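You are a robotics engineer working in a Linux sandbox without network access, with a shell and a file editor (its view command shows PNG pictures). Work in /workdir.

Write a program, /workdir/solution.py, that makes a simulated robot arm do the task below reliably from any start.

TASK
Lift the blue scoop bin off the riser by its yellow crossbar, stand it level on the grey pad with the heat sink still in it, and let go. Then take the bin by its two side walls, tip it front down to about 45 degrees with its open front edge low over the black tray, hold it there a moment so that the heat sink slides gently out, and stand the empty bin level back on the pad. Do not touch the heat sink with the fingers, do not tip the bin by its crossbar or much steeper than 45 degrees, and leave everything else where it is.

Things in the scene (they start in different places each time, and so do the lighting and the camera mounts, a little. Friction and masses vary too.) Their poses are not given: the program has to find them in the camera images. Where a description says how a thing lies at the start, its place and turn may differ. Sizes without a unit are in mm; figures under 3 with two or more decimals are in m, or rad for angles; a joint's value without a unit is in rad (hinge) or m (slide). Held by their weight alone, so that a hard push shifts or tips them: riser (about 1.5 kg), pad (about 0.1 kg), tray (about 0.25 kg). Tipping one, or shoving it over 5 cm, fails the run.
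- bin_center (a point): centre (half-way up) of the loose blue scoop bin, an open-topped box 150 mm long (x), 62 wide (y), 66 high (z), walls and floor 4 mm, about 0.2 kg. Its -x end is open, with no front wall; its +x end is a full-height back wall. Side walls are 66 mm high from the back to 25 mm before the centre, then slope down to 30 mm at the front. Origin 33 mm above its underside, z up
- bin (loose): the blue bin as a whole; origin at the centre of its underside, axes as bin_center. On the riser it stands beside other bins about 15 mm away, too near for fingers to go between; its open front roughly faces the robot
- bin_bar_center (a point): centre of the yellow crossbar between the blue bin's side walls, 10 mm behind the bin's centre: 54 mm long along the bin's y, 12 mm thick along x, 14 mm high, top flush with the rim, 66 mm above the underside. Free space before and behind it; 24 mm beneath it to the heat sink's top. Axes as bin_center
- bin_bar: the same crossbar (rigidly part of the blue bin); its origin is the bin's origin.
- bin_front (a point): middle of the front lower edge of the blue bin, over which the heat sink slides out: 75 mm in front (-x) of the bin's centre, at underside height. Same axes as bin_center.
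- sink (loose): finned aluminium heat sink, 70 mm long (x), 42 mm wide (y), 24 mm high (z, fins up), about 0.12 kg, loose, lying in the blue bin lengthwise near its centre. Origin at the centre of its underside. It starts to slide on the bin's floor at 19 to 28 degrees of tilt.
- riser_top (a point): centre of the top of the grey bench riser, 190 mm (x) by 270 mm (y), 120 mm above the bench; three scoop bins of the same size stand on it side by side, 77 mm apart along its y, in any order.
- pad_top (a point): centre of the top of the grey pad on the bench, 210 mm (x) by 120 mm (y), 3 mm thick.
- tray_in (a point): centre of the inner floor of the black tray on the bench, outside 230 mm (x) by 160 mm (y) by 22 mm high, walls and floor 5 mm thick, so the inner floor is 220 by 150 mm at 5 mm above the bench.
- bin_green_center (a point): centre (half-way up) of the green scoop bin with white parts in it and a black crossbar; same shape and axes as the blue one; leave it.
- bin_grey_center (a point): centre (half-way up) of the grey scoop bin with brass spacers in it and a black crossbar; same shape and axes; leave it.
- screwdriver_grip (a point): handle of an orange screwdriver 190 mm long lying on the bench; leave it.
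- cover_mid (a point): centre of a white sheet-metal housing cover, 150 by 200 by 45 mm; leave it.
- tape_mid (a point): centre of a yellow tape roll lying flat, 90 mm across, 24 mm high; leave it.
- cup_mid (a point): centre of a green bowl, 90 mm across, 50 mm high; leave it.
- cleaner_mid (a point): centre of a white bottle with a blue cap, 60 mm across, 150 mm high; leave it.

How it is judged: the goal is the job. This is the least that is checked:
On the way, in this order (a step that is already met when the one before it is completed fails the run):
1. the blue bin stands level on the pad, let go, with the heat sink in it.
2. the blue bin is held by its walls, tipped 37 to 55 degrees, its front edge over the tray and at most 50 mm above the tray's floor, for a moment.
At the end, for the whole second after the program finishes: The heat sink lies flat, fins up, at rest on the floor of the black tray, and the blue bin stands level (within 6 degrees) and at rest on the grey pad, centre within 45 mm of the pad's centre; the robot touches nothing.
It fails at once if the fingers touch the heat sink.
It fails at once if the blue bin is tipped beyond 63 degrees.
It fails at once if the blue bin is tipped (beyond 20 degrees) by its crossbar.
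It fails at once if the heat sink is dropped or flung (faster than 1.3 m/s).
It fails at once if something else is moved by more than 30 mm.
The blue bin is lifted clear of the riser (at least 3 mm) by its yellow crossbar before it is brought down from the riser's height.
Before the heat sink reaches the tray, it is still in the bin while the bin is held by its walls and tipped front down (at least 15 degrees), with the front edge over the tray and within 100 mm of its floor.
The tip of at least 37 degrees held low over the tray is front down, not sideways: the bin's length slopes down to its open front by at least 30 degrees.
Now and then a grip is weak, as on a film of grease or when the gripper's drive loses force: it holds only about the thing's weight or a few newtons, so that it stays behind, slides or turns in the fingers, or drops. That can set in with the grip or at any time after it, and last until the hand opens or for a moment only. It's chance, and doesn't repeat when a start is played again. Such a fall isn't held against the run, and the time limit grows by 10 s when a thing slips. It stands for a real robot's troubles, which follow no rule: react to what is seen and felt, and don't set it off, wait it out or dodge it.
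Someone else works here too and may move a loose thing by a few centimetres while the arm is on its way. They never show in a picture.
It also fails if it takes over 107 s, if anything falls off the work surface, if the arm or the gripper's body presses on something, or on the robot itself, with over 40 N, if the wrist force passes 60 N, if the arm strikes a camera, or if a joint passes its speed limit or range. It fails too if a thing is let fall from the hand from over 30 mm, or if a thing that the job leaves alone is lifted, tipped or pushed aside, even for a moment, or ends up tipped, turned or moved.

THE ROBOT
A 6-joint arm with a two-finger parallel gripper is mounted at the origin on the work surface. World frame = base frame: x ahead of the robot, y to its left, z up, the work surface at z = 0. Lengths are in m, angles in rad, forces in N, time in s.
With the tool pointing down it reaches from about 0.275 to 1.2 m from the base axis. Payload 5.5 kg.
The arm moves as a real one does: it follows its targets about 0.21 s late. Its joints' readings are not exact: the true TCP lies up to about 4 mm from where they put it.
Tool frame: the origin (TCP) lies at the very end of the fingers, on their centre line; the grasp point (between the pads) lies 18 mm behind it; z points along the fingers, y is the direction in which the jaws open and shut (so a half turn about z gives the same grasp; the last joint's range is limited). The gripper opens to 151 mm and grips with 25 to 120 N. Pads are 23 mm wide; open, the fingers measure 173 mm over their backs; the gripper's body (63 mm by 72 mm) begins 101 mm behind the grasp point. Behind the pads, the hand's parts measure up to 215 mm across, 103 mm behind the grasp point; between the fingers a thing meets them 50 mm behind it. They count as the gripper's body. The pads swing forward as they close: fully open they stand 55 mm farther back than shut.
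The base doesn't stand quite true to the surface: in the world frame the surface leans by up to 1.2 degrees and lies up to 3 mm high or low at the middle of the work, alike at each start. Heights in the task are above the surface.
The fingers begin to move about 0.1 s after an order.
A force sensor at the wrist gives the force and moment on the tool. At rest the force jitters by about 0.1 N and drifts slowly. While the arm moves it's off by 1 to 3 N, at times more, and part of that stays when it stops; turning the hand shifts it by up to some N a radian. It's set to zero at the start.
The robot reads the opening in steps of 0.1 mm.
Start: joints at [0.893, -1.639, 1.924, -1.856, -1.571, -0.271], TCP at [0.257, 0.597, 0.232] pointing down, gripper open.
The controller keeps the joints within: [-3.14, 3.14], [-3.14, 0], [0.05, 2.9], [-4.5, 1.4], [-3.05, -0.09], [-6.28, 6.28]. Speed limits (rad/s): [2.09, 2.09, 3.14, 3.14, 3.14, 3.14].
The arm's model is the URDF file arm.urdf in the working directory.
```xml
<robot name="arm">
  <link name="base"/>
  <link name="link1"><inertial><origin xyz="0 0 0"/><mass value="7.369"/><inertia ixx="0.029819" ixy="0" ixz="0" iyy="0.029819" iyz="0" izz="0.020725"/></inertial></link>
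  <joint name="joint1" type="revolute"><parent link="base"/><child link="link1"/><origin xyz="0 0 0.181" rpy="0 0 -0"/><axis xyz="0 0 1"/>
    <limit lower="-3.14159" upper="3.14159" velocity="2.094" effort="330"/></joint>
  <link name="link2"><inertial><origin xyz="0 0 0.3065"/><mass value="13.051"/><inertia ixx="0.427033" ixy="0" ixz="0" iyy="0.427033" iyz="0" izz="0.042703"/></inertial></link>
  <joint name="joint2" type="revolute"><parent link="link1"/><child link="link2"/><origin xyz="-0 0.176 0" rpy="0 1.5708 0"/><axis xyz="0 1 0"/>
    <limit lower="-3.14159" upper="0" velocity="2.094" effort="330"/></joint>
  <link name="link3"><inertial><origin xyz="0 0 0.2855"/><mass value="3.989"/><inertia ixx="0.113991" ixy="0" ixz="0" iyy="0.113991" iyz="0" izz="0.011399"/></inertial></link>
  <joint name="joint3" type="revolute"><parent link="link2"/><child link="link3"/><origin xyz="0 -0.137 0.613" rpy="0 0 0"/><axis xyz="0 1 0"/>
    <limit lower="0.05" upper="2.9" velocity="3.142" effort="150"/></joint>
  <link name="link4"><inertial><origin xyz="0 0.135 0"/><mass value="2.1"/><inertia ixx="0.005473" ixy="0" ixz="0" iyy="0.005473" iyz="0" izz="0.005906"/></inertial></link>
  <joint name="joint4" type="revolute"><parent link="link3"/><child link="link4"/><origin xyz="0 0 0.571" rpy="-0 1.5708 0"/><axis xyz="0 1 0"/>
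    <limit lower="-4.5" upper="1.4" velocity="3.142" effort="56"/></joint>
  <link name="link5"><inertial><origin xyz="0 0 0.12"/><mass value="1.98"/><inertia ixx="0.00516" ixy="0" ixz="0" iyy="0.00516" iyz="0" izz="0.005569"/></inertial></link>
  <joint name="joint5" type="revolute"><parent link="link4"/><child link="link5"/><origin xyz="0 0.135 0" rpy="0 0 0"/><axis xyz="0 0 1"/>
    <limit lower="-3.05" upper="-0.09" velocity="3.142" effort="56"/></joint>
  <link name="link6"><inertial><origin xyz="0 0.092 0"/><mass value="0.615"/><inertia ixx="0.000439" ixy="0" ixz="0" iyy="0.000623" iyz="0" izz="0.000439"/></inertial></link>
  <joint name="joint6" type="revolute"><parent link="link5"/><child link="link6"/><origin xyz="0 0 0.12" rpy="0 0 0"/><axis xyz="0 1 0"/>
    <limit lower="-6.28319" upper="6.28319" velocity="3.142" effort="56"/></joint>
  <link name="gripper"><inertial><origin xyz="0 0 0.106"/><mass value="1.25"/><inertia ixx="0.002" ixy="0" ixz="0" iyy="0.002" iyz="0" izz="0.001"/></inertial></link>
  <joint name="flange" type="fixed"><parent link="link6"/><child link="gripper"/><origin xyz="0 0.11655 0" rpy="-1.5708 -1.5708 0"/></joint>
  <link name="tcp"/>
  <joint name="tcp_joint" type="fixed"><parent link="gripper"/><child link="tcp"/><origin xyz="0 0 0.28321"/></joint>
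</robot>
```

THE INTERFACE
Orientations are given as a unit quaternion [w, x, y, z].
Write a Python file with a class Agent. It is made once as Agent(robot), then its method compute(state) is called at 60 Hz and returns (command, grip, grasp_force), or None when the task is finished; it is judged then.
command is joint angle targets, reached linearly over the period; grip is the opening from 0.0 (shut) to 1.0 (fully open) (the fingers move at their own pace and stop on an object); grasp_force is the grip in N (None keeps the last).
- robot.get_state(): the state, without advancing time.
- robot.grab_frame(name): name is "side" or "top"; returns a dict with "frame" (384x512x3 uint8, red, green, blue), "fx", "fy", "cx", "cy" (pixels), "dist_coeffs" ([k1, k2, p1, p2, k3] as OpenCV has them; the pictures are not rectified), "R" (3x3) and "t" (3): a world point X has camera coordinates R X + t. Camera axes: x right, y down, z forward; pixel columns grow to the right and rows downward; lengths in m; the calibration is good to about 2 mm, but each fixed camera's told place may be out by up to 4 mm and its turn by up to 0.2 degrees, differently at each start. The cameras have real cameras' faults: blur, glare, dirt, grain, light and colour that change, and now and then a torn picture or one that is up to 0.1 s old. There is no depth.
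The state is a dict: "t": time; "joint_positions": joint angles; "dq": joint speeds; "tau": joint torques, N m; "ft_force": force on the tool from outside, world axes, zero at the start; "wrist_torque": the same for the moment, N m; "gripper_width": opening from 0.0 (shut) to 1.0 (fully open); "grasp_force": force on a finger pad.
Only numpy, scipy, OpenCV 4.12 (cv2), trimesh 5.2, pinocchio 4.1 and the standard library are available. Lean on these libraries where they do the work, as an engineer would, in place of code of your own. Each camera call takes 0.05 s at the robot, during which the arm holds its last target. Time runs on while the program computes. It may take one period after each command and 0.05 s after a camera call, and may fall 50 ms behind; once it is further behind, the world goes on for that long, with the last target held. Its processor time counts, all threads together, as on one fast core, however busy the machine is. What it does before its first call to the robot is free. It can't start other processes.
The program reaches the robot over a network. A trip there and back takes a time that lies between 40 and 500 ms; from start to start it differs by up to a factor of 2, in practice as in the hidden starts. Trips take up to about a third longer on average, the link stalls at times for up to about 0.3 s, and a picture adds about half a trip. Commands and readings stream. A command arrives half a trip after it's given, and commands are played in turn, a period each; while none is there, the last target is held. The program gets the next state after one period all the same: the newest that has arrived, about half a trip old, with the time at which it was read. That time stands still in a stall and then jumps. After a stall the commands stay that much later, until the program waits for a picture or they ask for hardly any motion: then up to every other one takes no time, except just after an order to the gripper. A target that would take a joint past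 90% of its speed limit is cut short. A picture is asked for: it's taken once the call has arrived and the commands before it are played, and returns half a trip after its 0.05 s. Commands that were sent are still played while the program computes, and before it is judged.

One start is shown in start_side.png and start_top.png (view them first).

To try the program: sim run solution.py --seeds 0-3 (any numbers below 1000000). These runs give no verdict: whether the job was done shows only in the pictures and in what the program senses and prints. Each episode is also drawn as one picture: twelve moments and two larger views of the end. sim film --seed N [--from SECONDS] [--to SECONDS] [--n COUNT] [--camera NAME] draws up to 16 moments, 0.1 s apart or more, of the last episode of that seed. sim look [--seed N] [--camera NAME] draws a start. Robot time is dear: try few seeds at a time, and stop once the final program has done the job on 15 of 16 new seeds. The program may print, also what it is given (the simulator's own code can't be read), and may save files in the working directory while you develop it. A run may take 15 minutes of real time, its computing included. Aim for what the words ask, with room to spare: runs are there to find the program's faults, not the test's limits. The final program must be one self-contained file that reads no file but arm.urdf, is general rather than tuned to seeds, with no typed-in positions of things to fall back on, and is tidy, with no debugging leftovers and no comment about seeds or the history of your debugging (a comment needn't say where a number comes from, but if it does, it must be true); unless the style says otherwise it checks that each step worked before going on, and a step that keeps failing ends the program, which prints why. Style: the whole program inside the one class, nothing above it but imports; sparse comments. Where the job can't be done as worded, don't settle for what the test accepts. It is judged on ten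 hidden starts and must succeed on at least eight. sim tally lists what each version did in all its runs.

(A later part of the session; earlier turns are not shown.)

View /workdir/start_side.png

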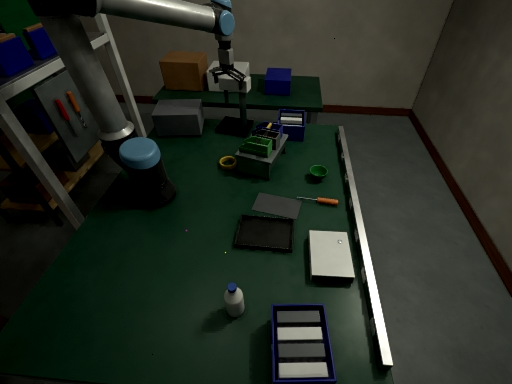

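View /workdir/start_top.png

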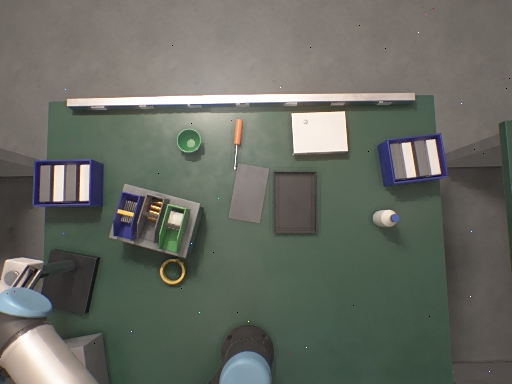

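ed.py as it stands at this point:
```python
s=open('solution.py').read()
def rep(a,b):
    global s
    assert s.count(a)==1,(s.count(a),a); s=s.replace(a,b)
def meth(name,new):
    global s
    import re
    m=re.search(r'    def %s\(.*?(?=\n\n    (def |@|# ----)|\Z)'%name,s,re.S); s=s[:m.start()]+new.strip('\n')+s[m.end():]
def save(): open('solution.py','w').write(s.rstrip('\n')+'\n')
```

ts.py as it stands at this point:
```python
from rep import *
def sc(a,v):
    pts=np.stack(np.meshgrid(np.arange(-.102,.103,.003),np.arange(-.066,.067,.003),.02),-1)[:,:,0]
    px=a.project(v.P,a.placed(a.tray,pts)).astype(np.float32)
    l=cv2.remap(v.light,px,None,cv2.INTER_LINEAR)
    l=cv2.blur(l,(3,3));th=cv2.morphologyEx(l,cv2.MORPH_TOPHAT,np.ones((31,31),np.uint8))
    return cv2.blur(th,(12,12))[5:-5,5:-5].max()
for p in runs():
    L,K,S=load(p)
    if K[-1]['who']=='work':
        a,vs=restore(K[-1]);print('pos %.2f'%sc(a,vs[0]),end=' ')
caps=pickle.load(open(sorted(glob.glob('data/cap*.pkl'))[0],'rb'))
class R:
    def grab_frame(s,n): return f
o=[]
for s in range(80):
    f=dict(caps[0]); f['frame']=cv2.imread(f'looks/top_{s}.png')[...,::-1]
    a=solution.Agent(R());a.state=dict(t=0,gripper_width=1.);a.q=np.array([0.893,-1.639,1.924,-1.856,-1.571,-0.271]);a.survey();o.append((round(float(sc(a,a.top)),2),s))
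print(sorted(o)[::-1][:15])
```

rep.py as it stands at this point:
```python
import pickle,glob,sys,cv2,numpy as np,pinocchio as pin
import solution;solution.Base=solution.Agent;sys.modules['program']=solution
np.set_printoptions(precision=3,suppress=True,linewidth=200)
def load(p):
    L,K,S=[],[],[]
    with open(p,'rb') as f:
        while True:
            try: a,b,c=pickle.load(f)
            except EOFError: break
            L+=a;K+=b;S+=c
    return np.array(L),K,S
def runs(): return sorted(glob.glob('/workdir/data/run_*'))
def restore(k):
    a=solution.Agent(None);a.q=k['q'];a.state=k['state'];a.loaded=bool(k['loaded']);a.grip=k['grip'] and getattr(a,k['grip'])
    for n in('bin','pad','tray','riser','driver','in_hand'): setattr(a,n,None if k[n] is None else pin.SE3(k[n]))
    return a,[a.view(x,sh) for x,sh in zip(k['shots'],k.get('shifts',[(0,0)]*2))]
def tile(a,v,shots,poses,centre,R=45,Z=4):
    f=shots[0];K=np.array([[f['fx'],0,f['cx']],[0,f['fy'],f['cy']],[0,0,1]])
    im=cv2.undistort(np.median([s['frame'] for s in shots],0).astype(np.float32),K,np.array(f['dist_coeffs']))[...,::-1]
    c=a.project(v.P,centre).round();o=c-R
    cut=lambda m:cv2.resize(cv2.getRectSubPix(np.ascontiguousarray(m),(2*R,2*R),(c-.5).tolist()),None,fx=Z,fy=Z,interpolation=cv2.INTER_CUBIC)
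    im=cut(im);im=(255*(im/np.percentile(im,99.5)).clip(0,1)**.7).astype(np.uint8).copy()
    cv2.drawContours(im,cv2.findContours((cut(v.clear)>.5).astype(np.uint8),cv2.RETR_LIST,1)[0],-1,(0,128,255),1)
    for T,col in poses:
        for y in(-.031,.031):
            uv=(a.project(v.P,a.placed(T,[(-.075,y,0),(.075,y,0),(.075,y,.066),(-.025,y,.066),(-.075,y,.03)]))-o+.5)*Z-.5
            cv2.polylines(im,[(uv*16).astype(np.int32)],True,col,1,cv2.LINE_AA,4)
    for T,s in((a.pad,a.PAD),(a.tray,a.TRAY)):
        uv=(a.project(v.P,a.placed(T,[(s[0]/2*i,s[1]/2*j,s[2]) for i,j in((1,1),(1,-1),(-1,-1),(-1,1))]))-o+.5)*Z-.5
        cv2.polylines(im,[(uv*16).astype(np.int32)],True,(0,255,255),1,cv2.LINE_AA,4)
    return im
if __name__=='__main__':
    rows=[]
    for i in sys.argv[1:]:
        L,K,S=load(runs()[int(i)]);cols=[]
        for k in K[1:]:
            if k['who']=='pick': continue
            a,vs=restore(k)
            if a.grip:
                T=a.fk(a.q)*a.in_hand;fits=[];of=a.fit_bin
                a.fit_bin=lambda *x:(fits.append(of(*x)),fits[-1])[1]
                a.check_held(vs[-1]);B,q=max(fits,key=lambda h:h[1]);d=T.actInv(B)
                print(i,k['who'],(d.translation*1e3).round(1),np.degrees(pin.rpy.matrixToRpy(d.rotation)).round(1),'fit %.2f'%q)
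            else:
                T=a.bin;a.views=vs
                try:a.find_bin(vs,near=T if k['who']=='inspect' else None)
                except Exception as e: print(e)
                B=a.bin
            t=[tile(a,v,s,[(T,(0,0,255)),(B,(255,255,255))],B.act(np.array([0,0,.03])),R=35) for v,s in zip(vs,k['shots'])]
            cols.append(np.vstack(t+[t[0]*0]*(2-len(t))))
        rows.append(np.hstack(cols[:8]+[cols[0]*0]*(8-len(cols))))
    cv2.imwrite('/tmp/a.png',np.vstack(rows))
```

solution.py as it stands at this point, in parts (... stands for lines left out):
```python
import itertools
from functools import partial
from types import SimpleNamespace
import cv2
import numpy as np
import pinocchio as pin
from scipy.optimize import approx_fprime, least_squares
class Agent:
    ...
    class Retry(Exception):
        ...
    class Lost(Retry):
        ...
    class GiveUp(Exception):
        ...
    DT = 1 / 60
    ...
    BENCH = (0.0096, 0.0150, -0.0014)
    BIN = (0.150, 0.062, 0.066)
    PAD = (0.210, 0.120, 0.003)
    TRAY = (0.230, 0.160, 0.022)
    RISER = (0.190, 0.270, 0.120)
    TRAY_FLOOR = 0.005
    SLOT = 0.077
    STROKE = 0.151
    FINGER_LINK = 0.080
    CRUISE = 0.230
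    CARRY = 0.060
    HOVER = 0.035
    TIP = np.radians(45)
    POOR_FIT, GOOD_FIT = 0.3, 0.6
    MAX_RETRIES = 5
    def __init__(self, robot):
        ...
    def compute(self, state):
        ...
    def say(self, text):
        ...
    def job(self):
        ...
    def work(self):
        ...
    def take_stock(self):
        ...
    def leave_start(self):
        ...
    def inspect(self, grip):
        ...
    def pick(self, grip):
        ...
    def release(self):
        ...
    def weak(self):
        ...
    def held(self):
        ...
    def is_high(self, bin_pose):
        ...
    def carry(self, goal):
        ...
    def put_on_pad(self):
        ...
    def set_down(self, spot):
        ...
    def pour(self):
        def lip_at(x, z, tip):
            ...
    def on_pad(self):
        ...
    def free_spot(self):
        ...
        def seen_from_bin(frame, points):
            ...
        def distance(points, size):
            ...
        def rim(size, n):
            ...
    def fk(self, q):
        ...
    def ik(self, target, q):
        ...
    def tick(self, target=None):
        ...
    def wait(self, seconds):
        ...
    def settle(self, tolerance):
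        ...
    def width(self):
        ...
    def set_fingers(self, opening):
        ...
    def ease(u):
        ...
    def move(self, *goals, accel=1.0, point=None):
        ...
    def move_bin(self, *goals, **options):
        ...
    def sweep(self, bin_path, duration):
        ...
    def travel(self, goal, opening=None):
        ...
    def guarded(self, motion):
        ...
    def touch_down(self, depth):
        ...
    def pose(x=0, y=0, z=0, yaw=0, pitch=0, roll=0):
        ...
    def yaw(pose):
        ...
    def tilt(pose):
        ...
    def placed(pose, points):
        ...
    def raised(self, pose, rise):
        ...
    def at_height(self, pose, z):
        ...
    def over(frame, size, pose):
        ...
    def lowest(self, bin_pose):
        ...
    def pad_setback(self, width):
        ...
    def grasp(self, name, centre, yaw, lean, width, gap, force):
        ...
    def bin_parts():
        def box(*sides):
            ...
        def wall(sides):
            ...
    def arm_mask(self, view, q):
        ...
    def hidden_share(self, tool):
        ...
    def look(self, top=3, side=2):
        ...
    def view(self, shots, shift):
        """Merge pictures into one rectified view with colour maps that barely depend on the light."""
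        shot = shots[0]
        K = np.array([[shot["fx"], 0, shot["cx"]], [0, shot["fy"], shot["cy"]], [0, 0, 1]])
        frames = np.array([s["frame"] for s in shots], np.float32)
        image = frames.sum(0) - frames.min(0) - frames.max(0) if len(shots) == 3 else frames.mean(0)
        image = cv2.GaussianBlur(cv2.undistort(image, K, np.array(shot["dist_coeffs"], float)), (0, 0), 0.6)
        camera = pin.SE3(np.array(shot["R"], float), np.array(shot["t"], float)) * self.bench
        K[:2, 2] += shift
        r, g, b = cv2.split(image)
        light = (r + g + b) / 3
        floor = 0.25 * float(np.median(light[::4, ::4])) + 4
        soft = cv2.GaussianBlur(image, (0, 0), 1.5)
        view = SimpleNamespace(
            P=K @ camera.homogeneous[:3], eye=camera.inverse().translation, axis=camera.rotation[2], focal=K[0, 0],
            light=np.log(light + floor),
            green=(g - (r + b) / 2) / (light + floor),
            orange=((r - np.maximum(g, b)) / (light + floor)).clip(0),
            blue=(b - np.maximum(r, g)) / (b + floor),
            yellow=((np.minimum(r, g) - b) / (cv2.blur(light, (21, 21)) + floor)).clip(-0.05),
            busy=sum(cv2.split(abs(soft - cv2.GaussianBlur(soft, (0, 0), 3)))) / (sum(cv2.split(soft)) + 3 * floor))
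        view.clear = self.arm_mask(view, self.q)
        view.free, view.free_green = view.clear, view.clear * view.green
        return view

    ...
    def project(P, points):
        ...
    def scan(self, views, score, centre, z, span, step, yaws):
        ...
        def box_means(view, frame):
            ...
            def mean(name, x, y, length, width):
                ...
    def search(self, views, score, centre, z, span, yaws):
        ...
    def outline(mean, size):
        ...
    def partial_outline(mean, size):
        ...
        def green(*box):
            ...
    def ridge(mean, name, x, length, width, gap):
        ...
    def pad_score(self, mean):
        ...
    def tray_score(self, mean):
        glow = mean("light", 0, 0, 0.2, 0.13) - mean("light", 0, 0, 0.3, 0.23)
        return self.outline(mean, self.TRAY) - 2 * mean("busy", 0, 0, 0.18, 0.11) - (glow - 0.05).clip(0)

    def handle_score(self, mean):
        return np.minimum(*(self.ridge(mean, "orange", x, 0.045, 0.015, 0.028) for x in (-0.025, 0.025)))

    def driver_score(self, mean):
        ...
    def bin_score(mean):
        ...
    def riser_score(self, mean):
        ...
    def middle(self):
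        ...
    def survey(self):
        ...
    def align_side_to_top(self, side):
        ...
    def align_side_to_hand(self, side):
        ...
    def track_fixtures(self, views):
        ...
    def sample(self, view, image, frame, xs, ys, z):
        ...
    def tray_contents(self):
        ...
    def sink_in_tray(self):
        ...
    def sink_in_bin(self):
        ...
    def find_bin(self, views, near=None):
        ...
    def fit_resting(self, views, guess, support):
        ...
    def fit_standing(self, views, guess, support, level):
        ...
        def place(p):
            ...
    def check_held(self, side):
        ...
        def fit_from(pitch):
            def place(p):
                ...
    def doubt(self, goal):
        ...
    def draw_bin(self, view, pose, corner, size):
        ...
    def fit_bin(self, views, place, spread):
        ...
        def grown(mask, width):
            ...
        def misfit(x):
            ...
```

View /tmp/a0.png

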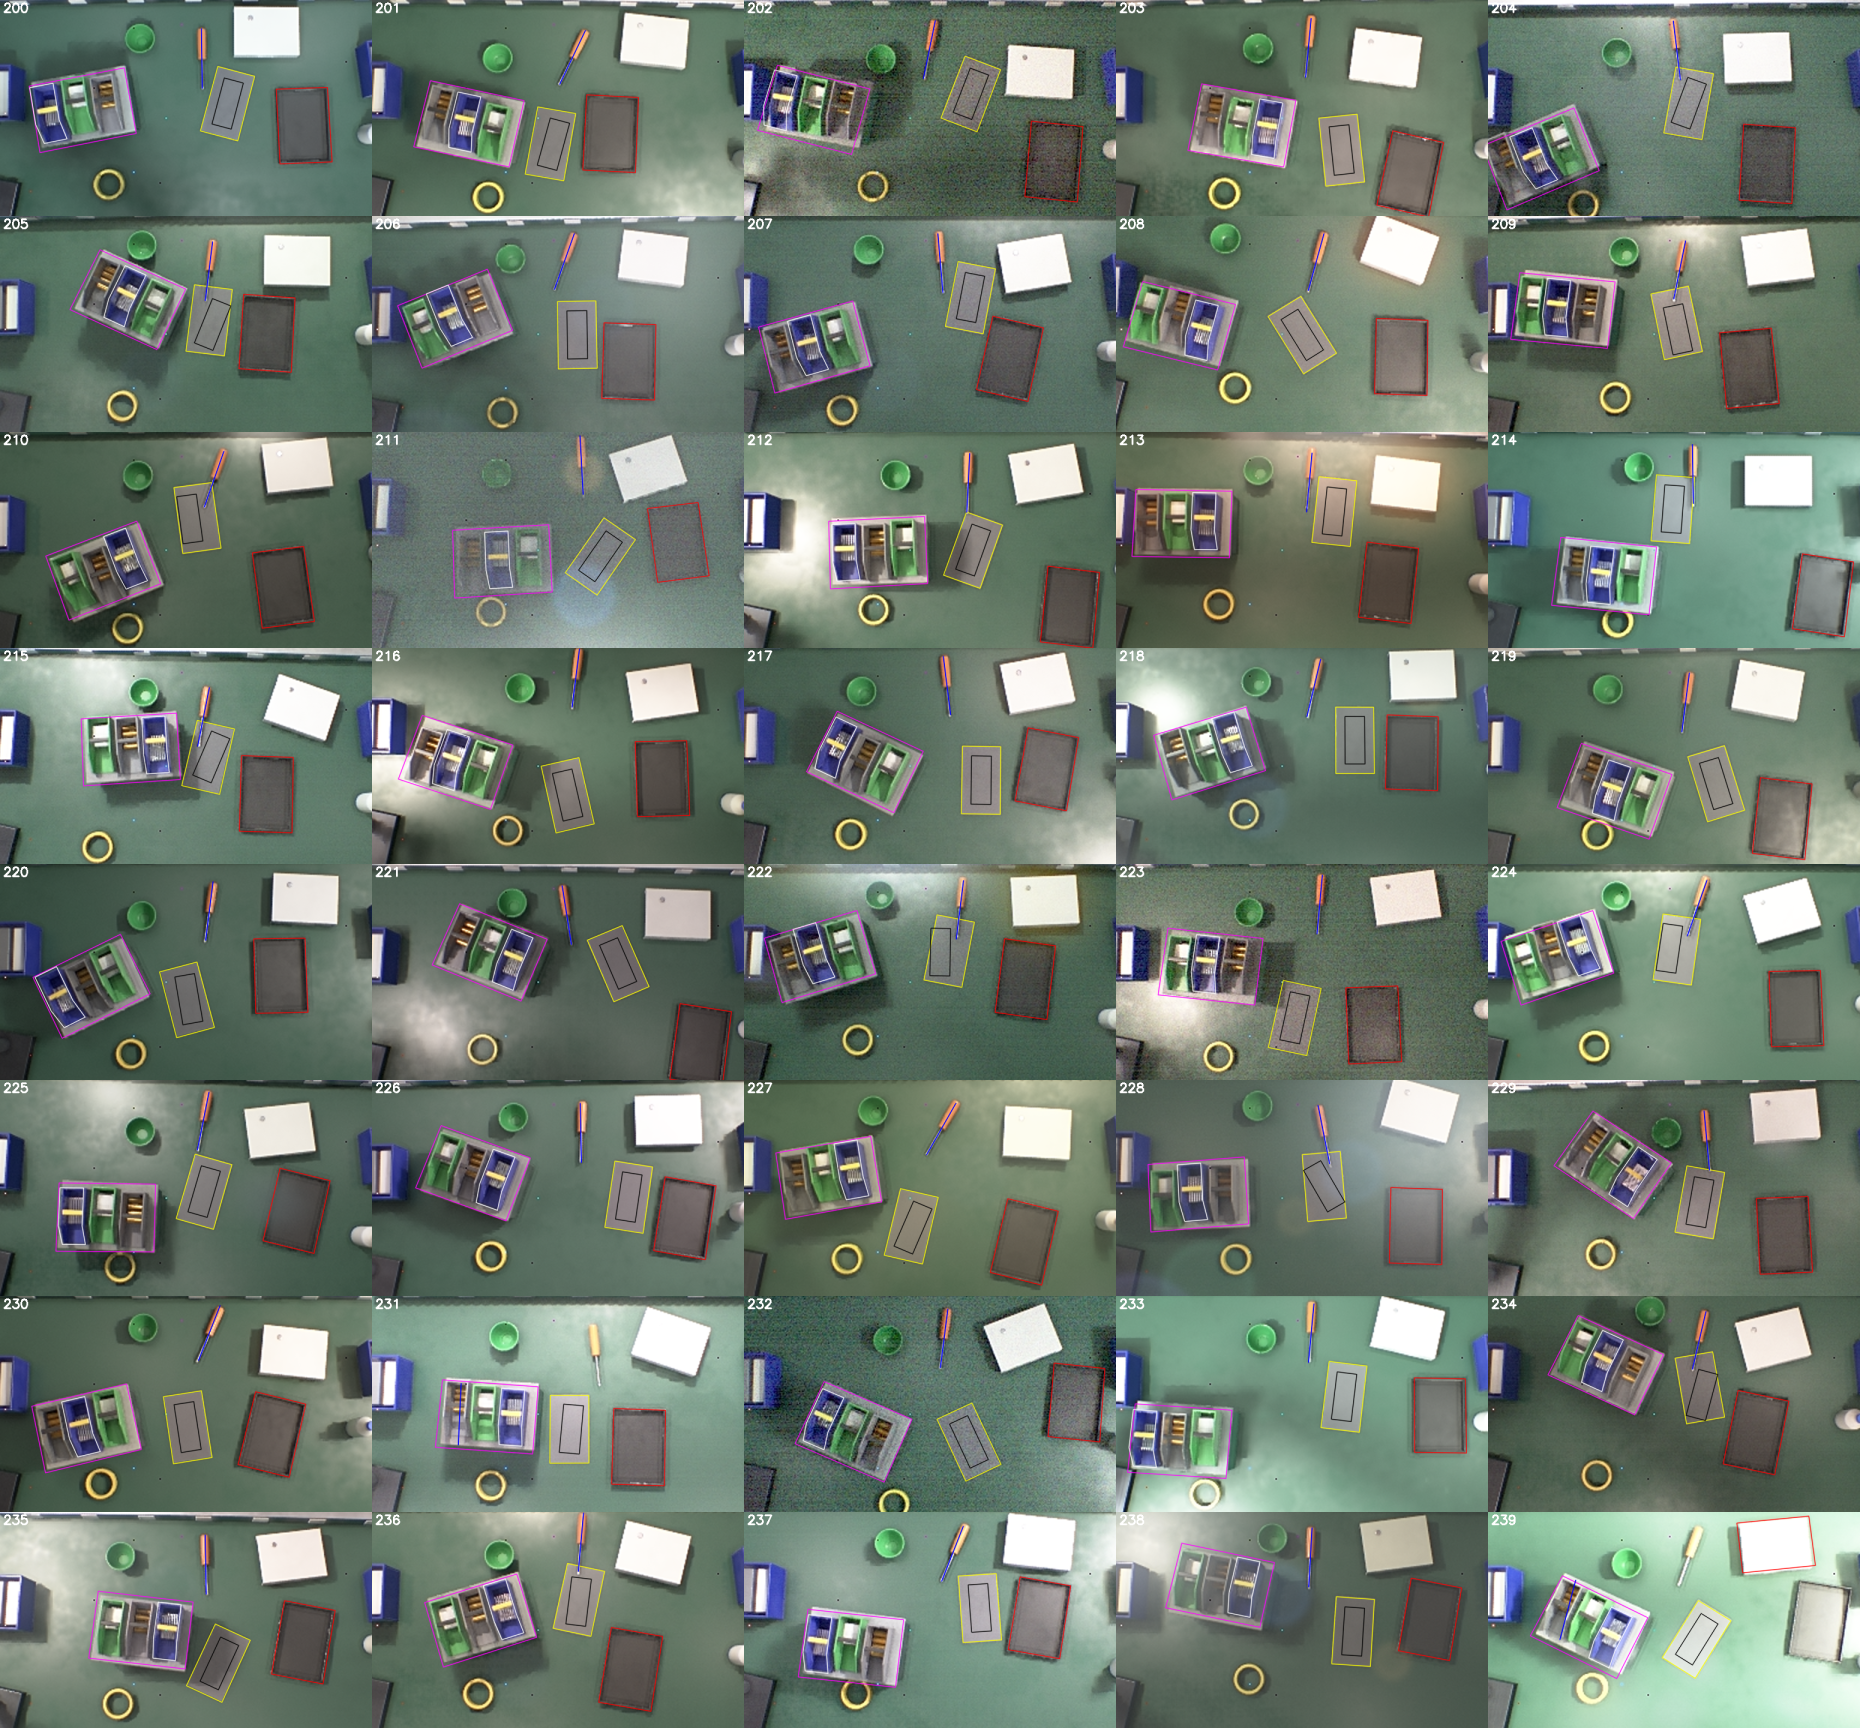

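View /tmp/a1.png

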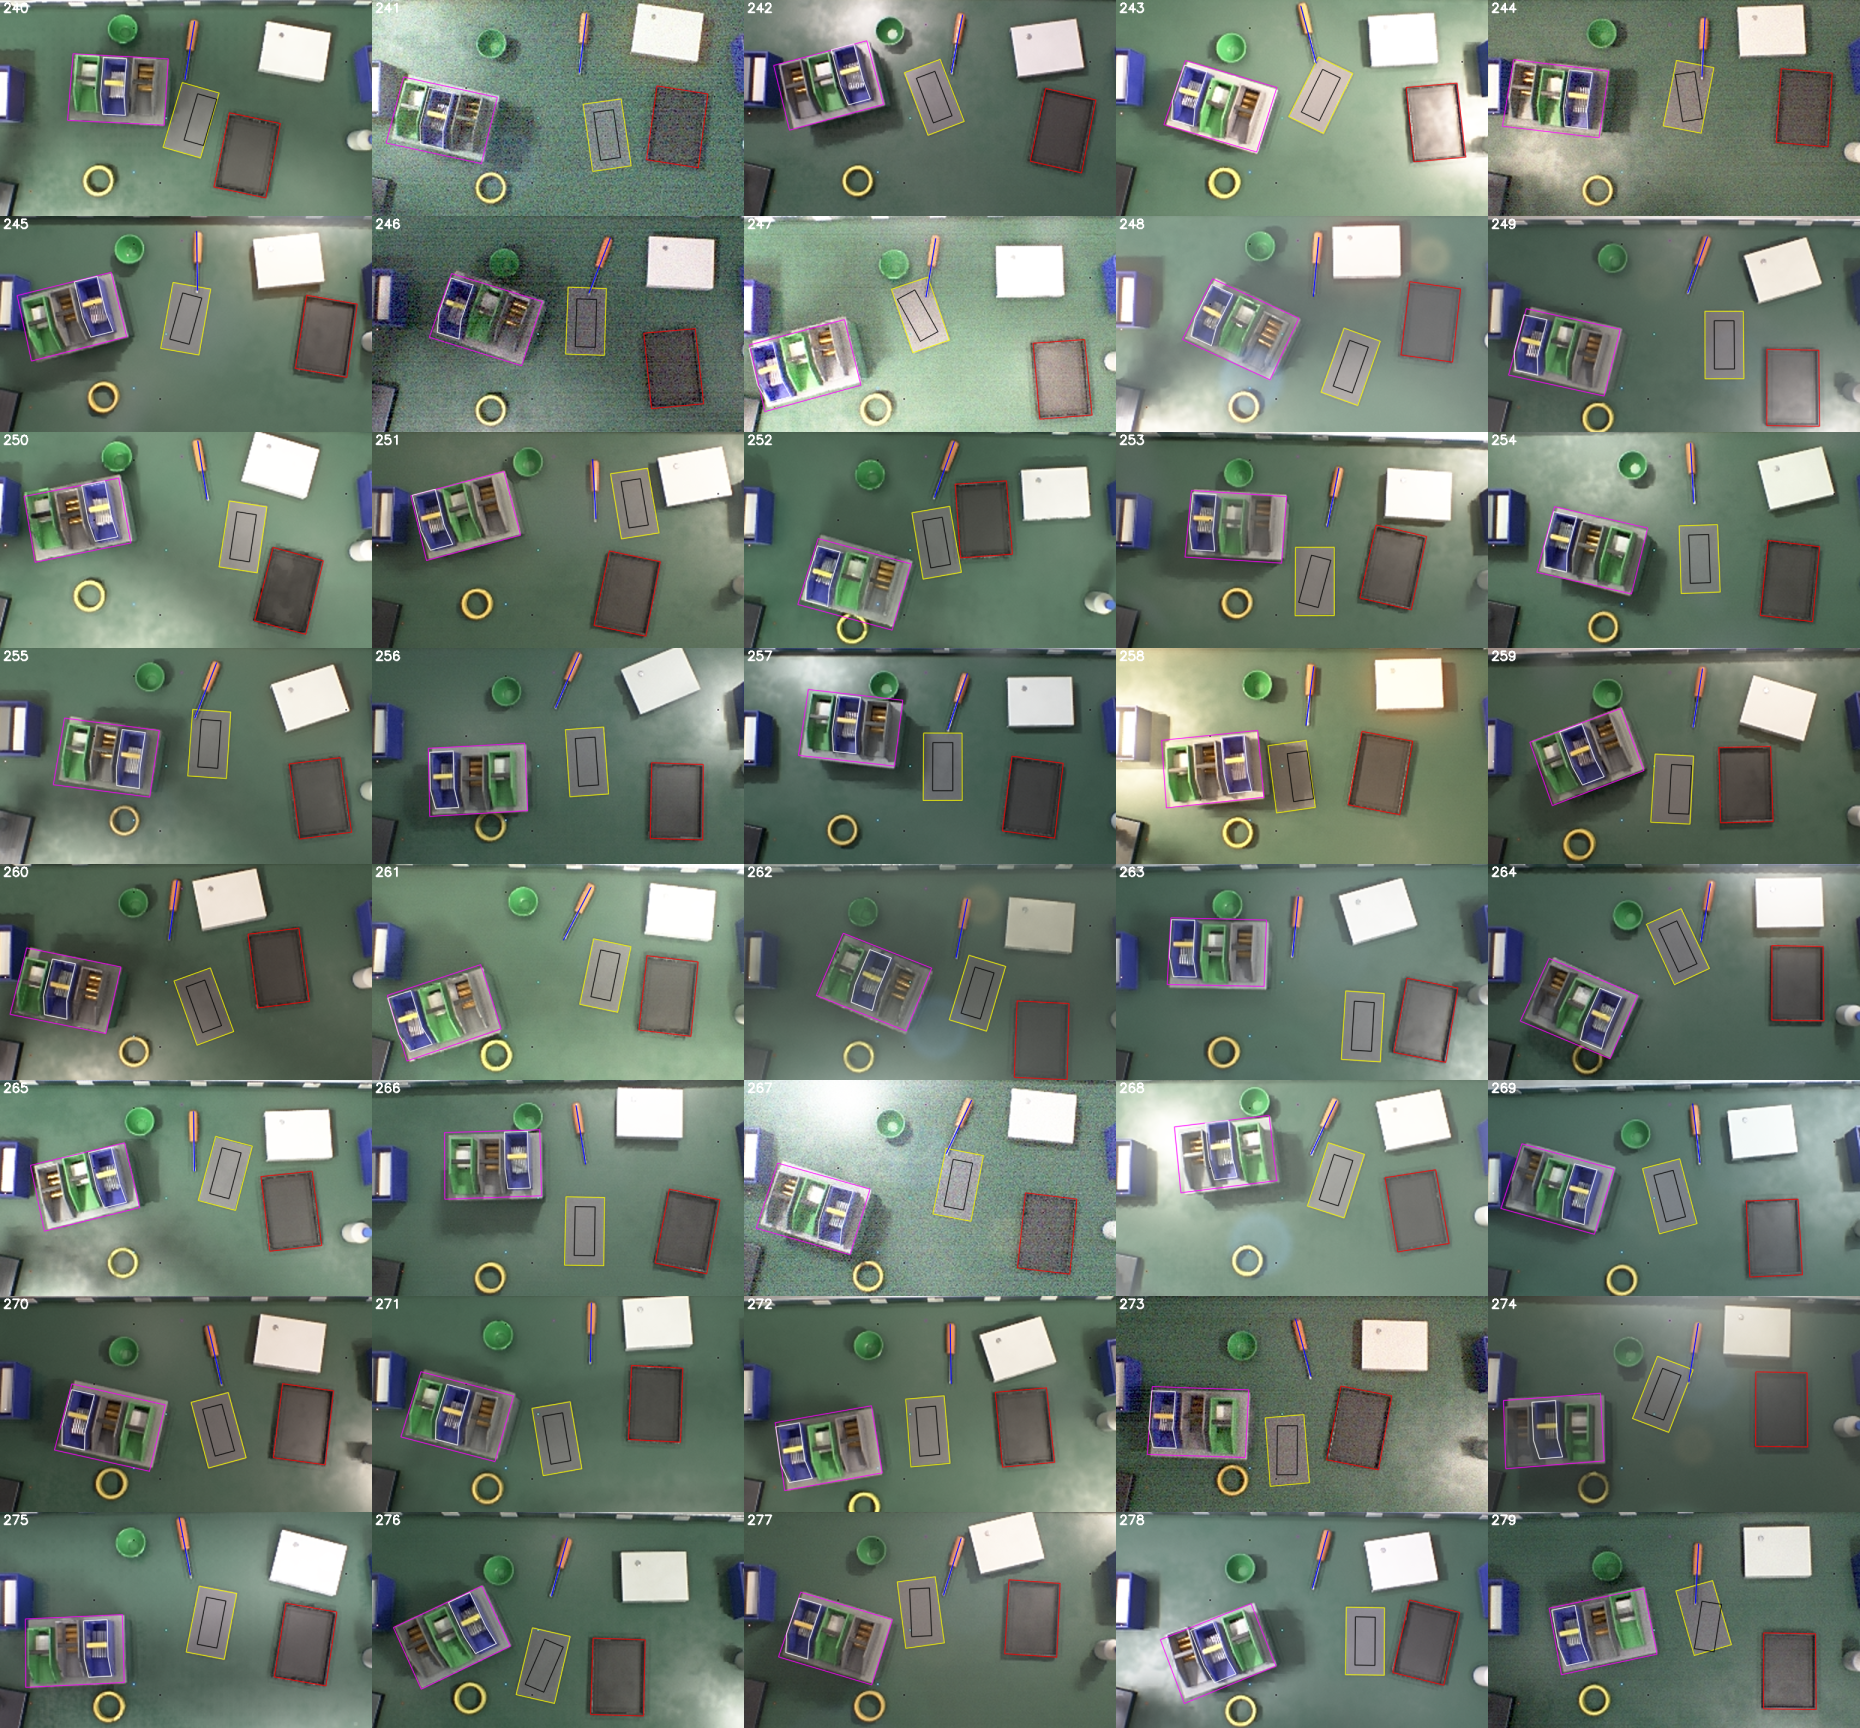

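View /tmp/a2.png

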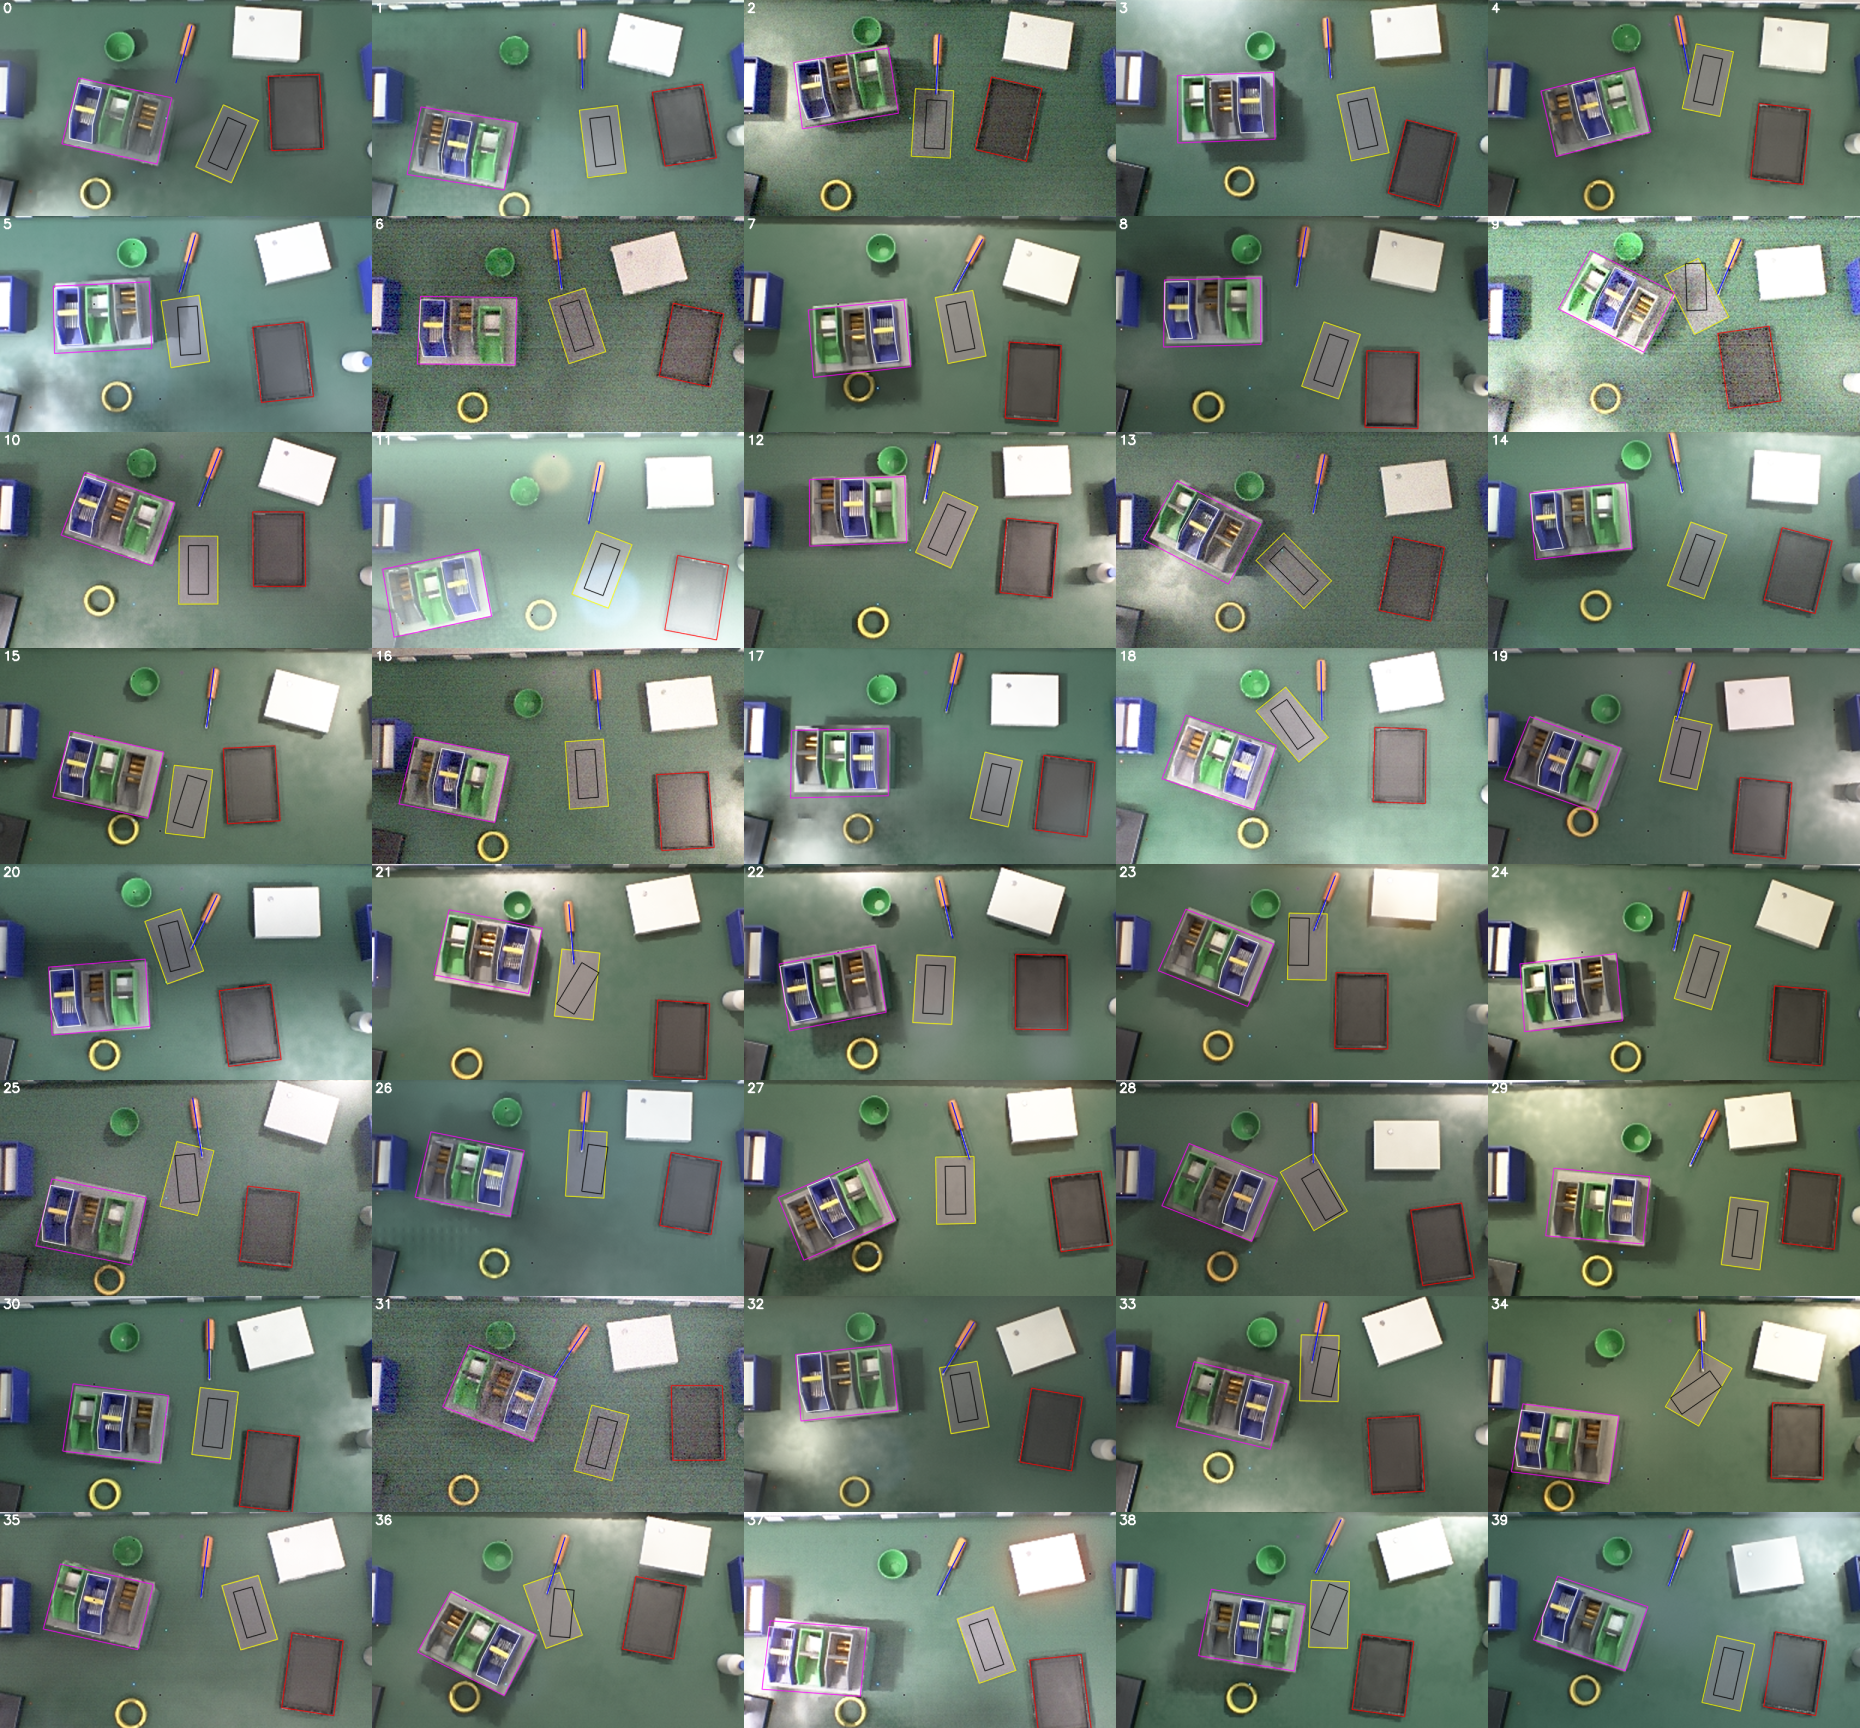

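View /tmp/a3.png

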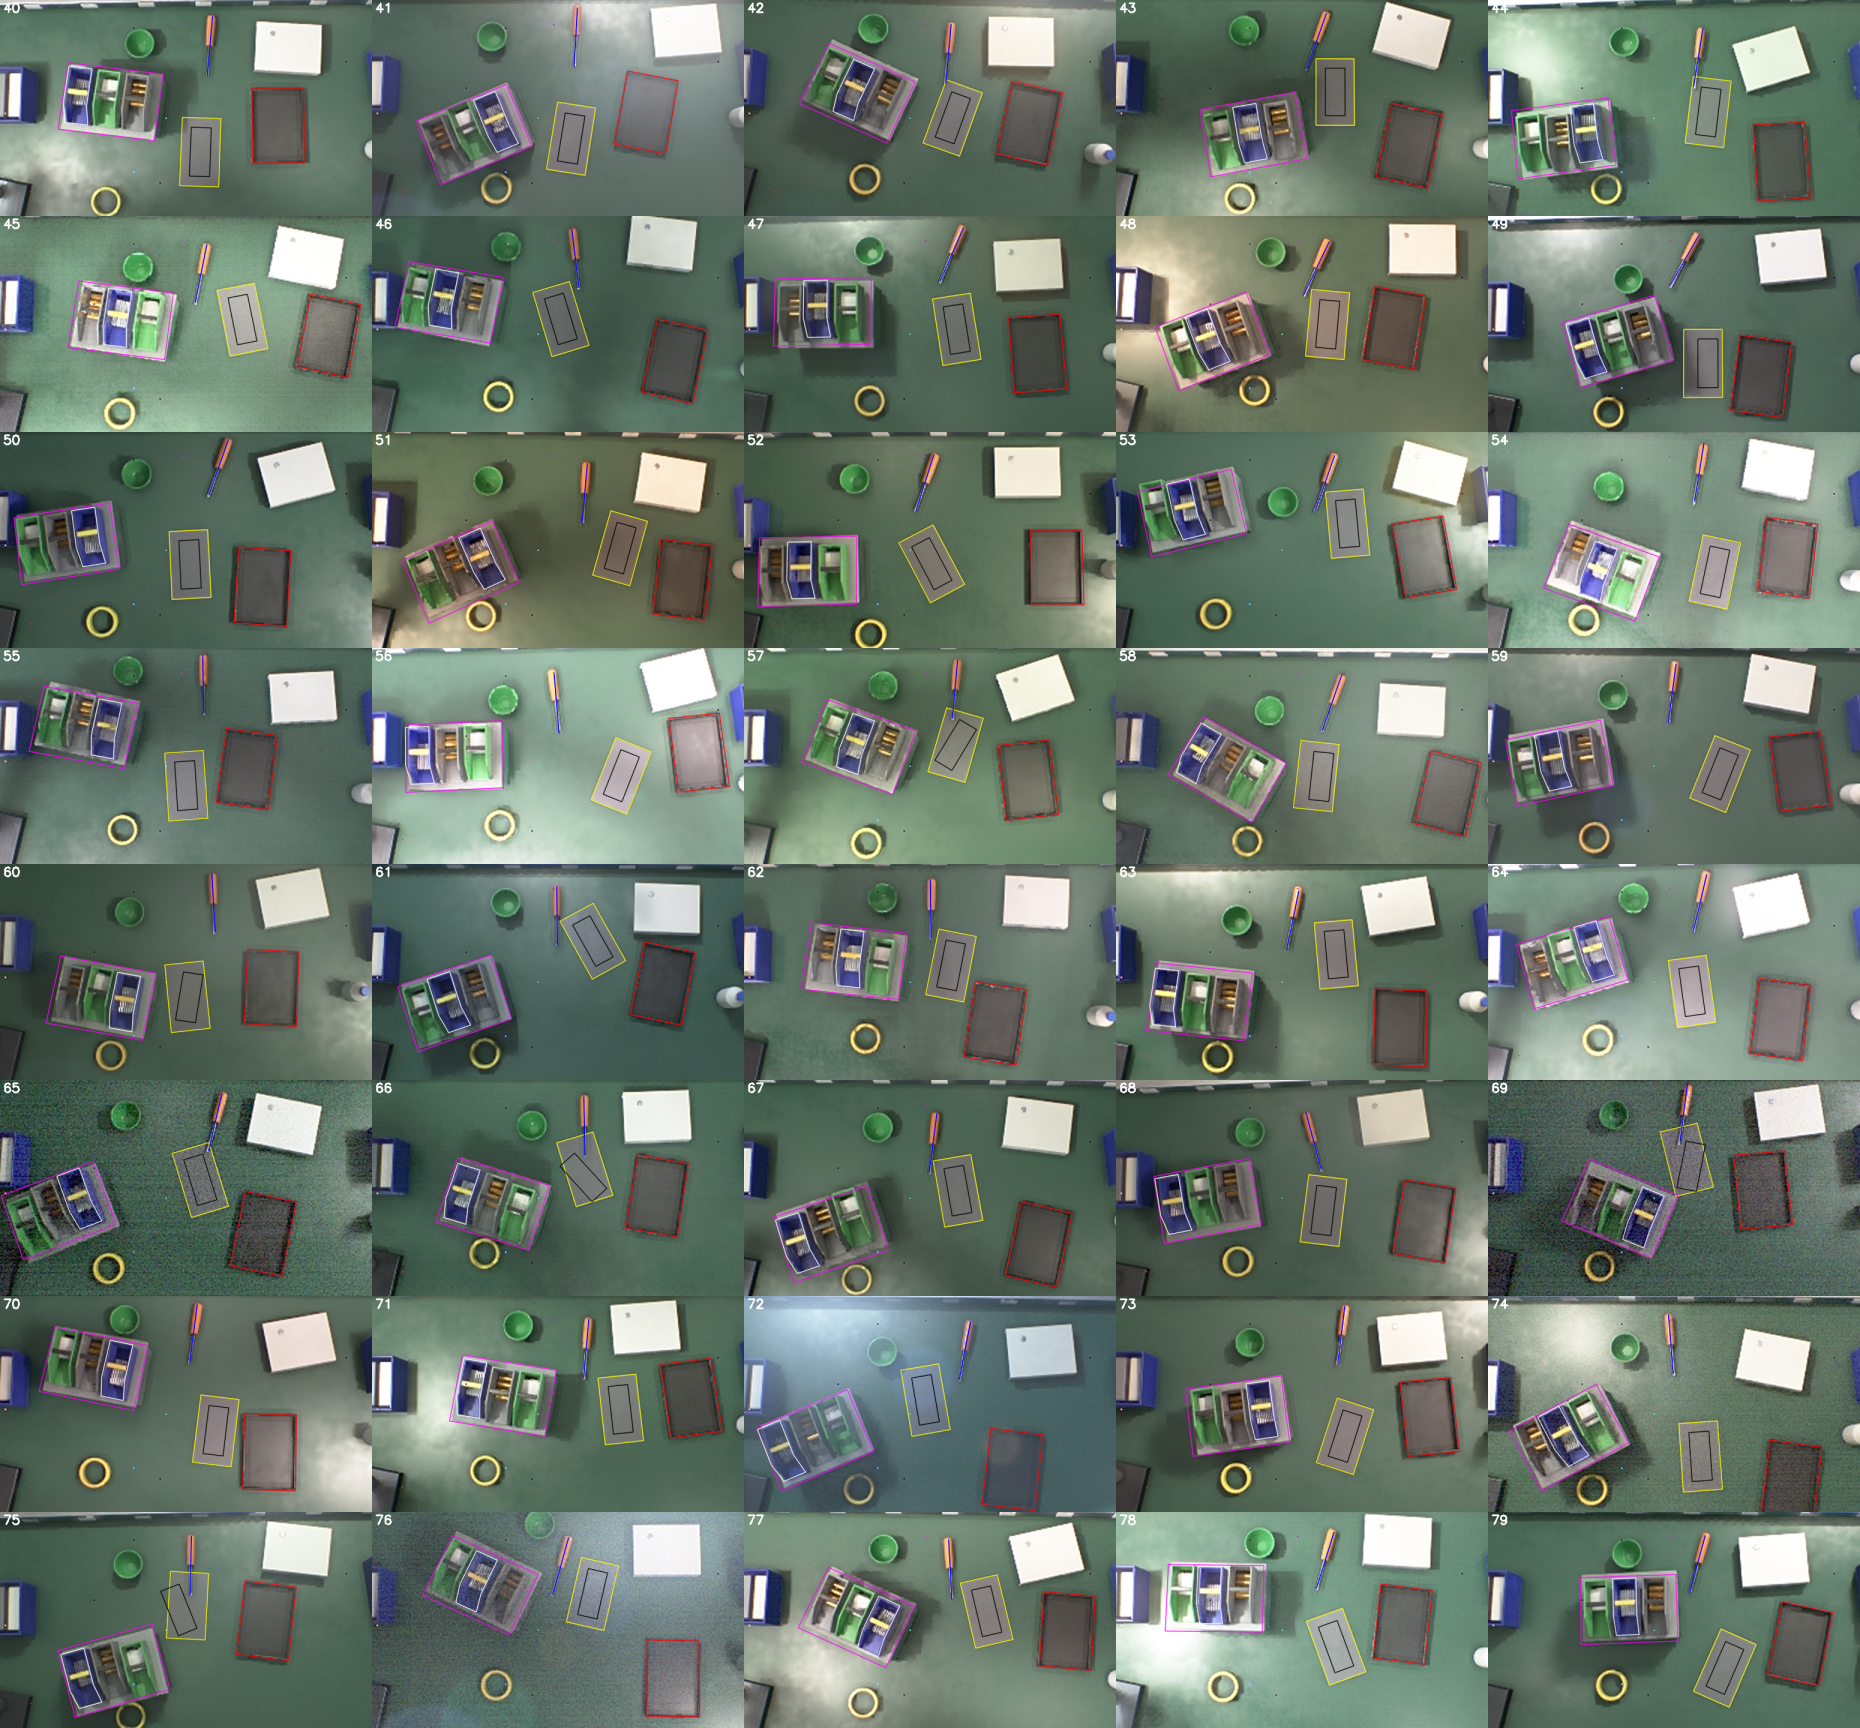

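```bash
cd /workdir; python - <<'E'
from ed import *
rep("""        glow = mean("light", 0, 0, 0.2, 0.13) - mean("light", 0, 0, 0.3, 0.23)
        return self.outline(mean, self.TRAY) - 2 * mean("busy", 0, 0, 0.18, 0.11) - (glow - 0.05).clip(0)
""","""        def band(grow):
            inner, outer = (np.add(self.TRAY[:2], d) for d in (grow - 0.01, grow + 0.01))
            totals = [size.prod() * mean("light", 0, 0, *size) for size in (inner, outer)]
            return (totals[1] - totals[0]) / (outer.prod() - inner.prod())

        bright_rim = (band(-0.01) - band(0.03) - 0.03).clip(0)
        return self.outline(mean, self.TRAY) - 2 * mean("busy", 0, 0, 0.18, 0.11) - bright_rim
""")
rep("""            orange=((r - np.maximum(g, b)) / (light + floor)).clip(0),
""","""            orange=((r - np.maximum(b, (g + b) / 2)) / (light + floor)).clip(0),
""")
rep("""        return np.minimum(*(self.ridge(mean, "orange", x, 0.045, 0.015, 0.028) for x in (-0.025, 0.025)))
""","""        return np.min([self.ridge(mean, "orange", x, 0.02, 0.015, 0.028) for x in np.linspace(-0.036, 0.036, 5)], 0)
""")
save()
E
cat > tv2.py <<'E'
import pickle,glob,sys,time,cv2,numpy as np
from solution import Agent
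caps=pickle.load(open(sorted(glob.glob('data/cap*.pkl'))[0],'rb'))
class R:
    def grab_frame(s,n): return f
for s in list(range(80))+list(range(200,360)):
    f=dict(caps[0]); f['frame']=cv2.imread(f'looks/top_{s}.png')[...,::-1]
    a=Agent(R());a.state=dict(t=0,gripper_width=1.);a.q=np.array([0.893,-1.639,1.924,-1.856,-1.571,-0.271])
    log=[];o=a.search;a.search=lambda *x:(log.append(o(*x)),log[-1])[1]
    fl=[];of=a.fit_bin;a.fit_bin=lambda *x:(fl.append(of(*x)),fl[-1])[1]
    try:a.survey();bad=''
    except Exception as e: bad='giveup '
    P,T,B=a.pad.translation,a.tray.translation,a.bin.translation
    if not(.3<T[0]<.68 and -.5<T[1]<-.08) or abs(a.yaw(a.tray))>.35: bad+='tray '
    if not(.35<P[0]<.75 and -.25<P[1]<.13): bad+='pad '
    if a.driver is None or a.driver.translation[0]<.7 or abs(a.yaw(a.driver))<2.5: bad+='driver '
    sc=[l[0] for l in log[:3]]+[fl[0][1]]
    if bad or min(sc[:2])<.012 or sc[2]<.15 or sc[3]<.55: print(s,bad,np.round(sc,3),P.round(2),T.round(2),B.round(2))
E
OMP_NUM_THREADS=1 python tv2.py; python -c "
import cv2;cv2.imwrite('/tmp/a.png',cv2.resize(cv2.imread('looks/top_301.png')[80:330,60:420],None,fx=3,fy=3))"
```

View /tmp/a.png

```text
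37  [0.107 0.071 0.147 0.576] [ 0.5  -0.14  0.  ] [ 0.35 -0.37  0.  ] [0.45 0.42 0.12]
202  [0.12  0.071 0.369 0.487] [ 0.62 -0.09  0.  ] [ 0.42 -0.35  0.  ] [0.57 0.42 0.12]
239 tray  [0.098 0.02  0.29  0.835] [ 0.52 -0.04  0.  ] [ 0.8  -0.28  0.  ] [0.51 0.19 0.12]
358  [0.098 0.072 0.284 0.499] [0.53 0.01 0.  ] [ 0.49 -0.18  0.  ] [0.54 0.29 0.12]
```

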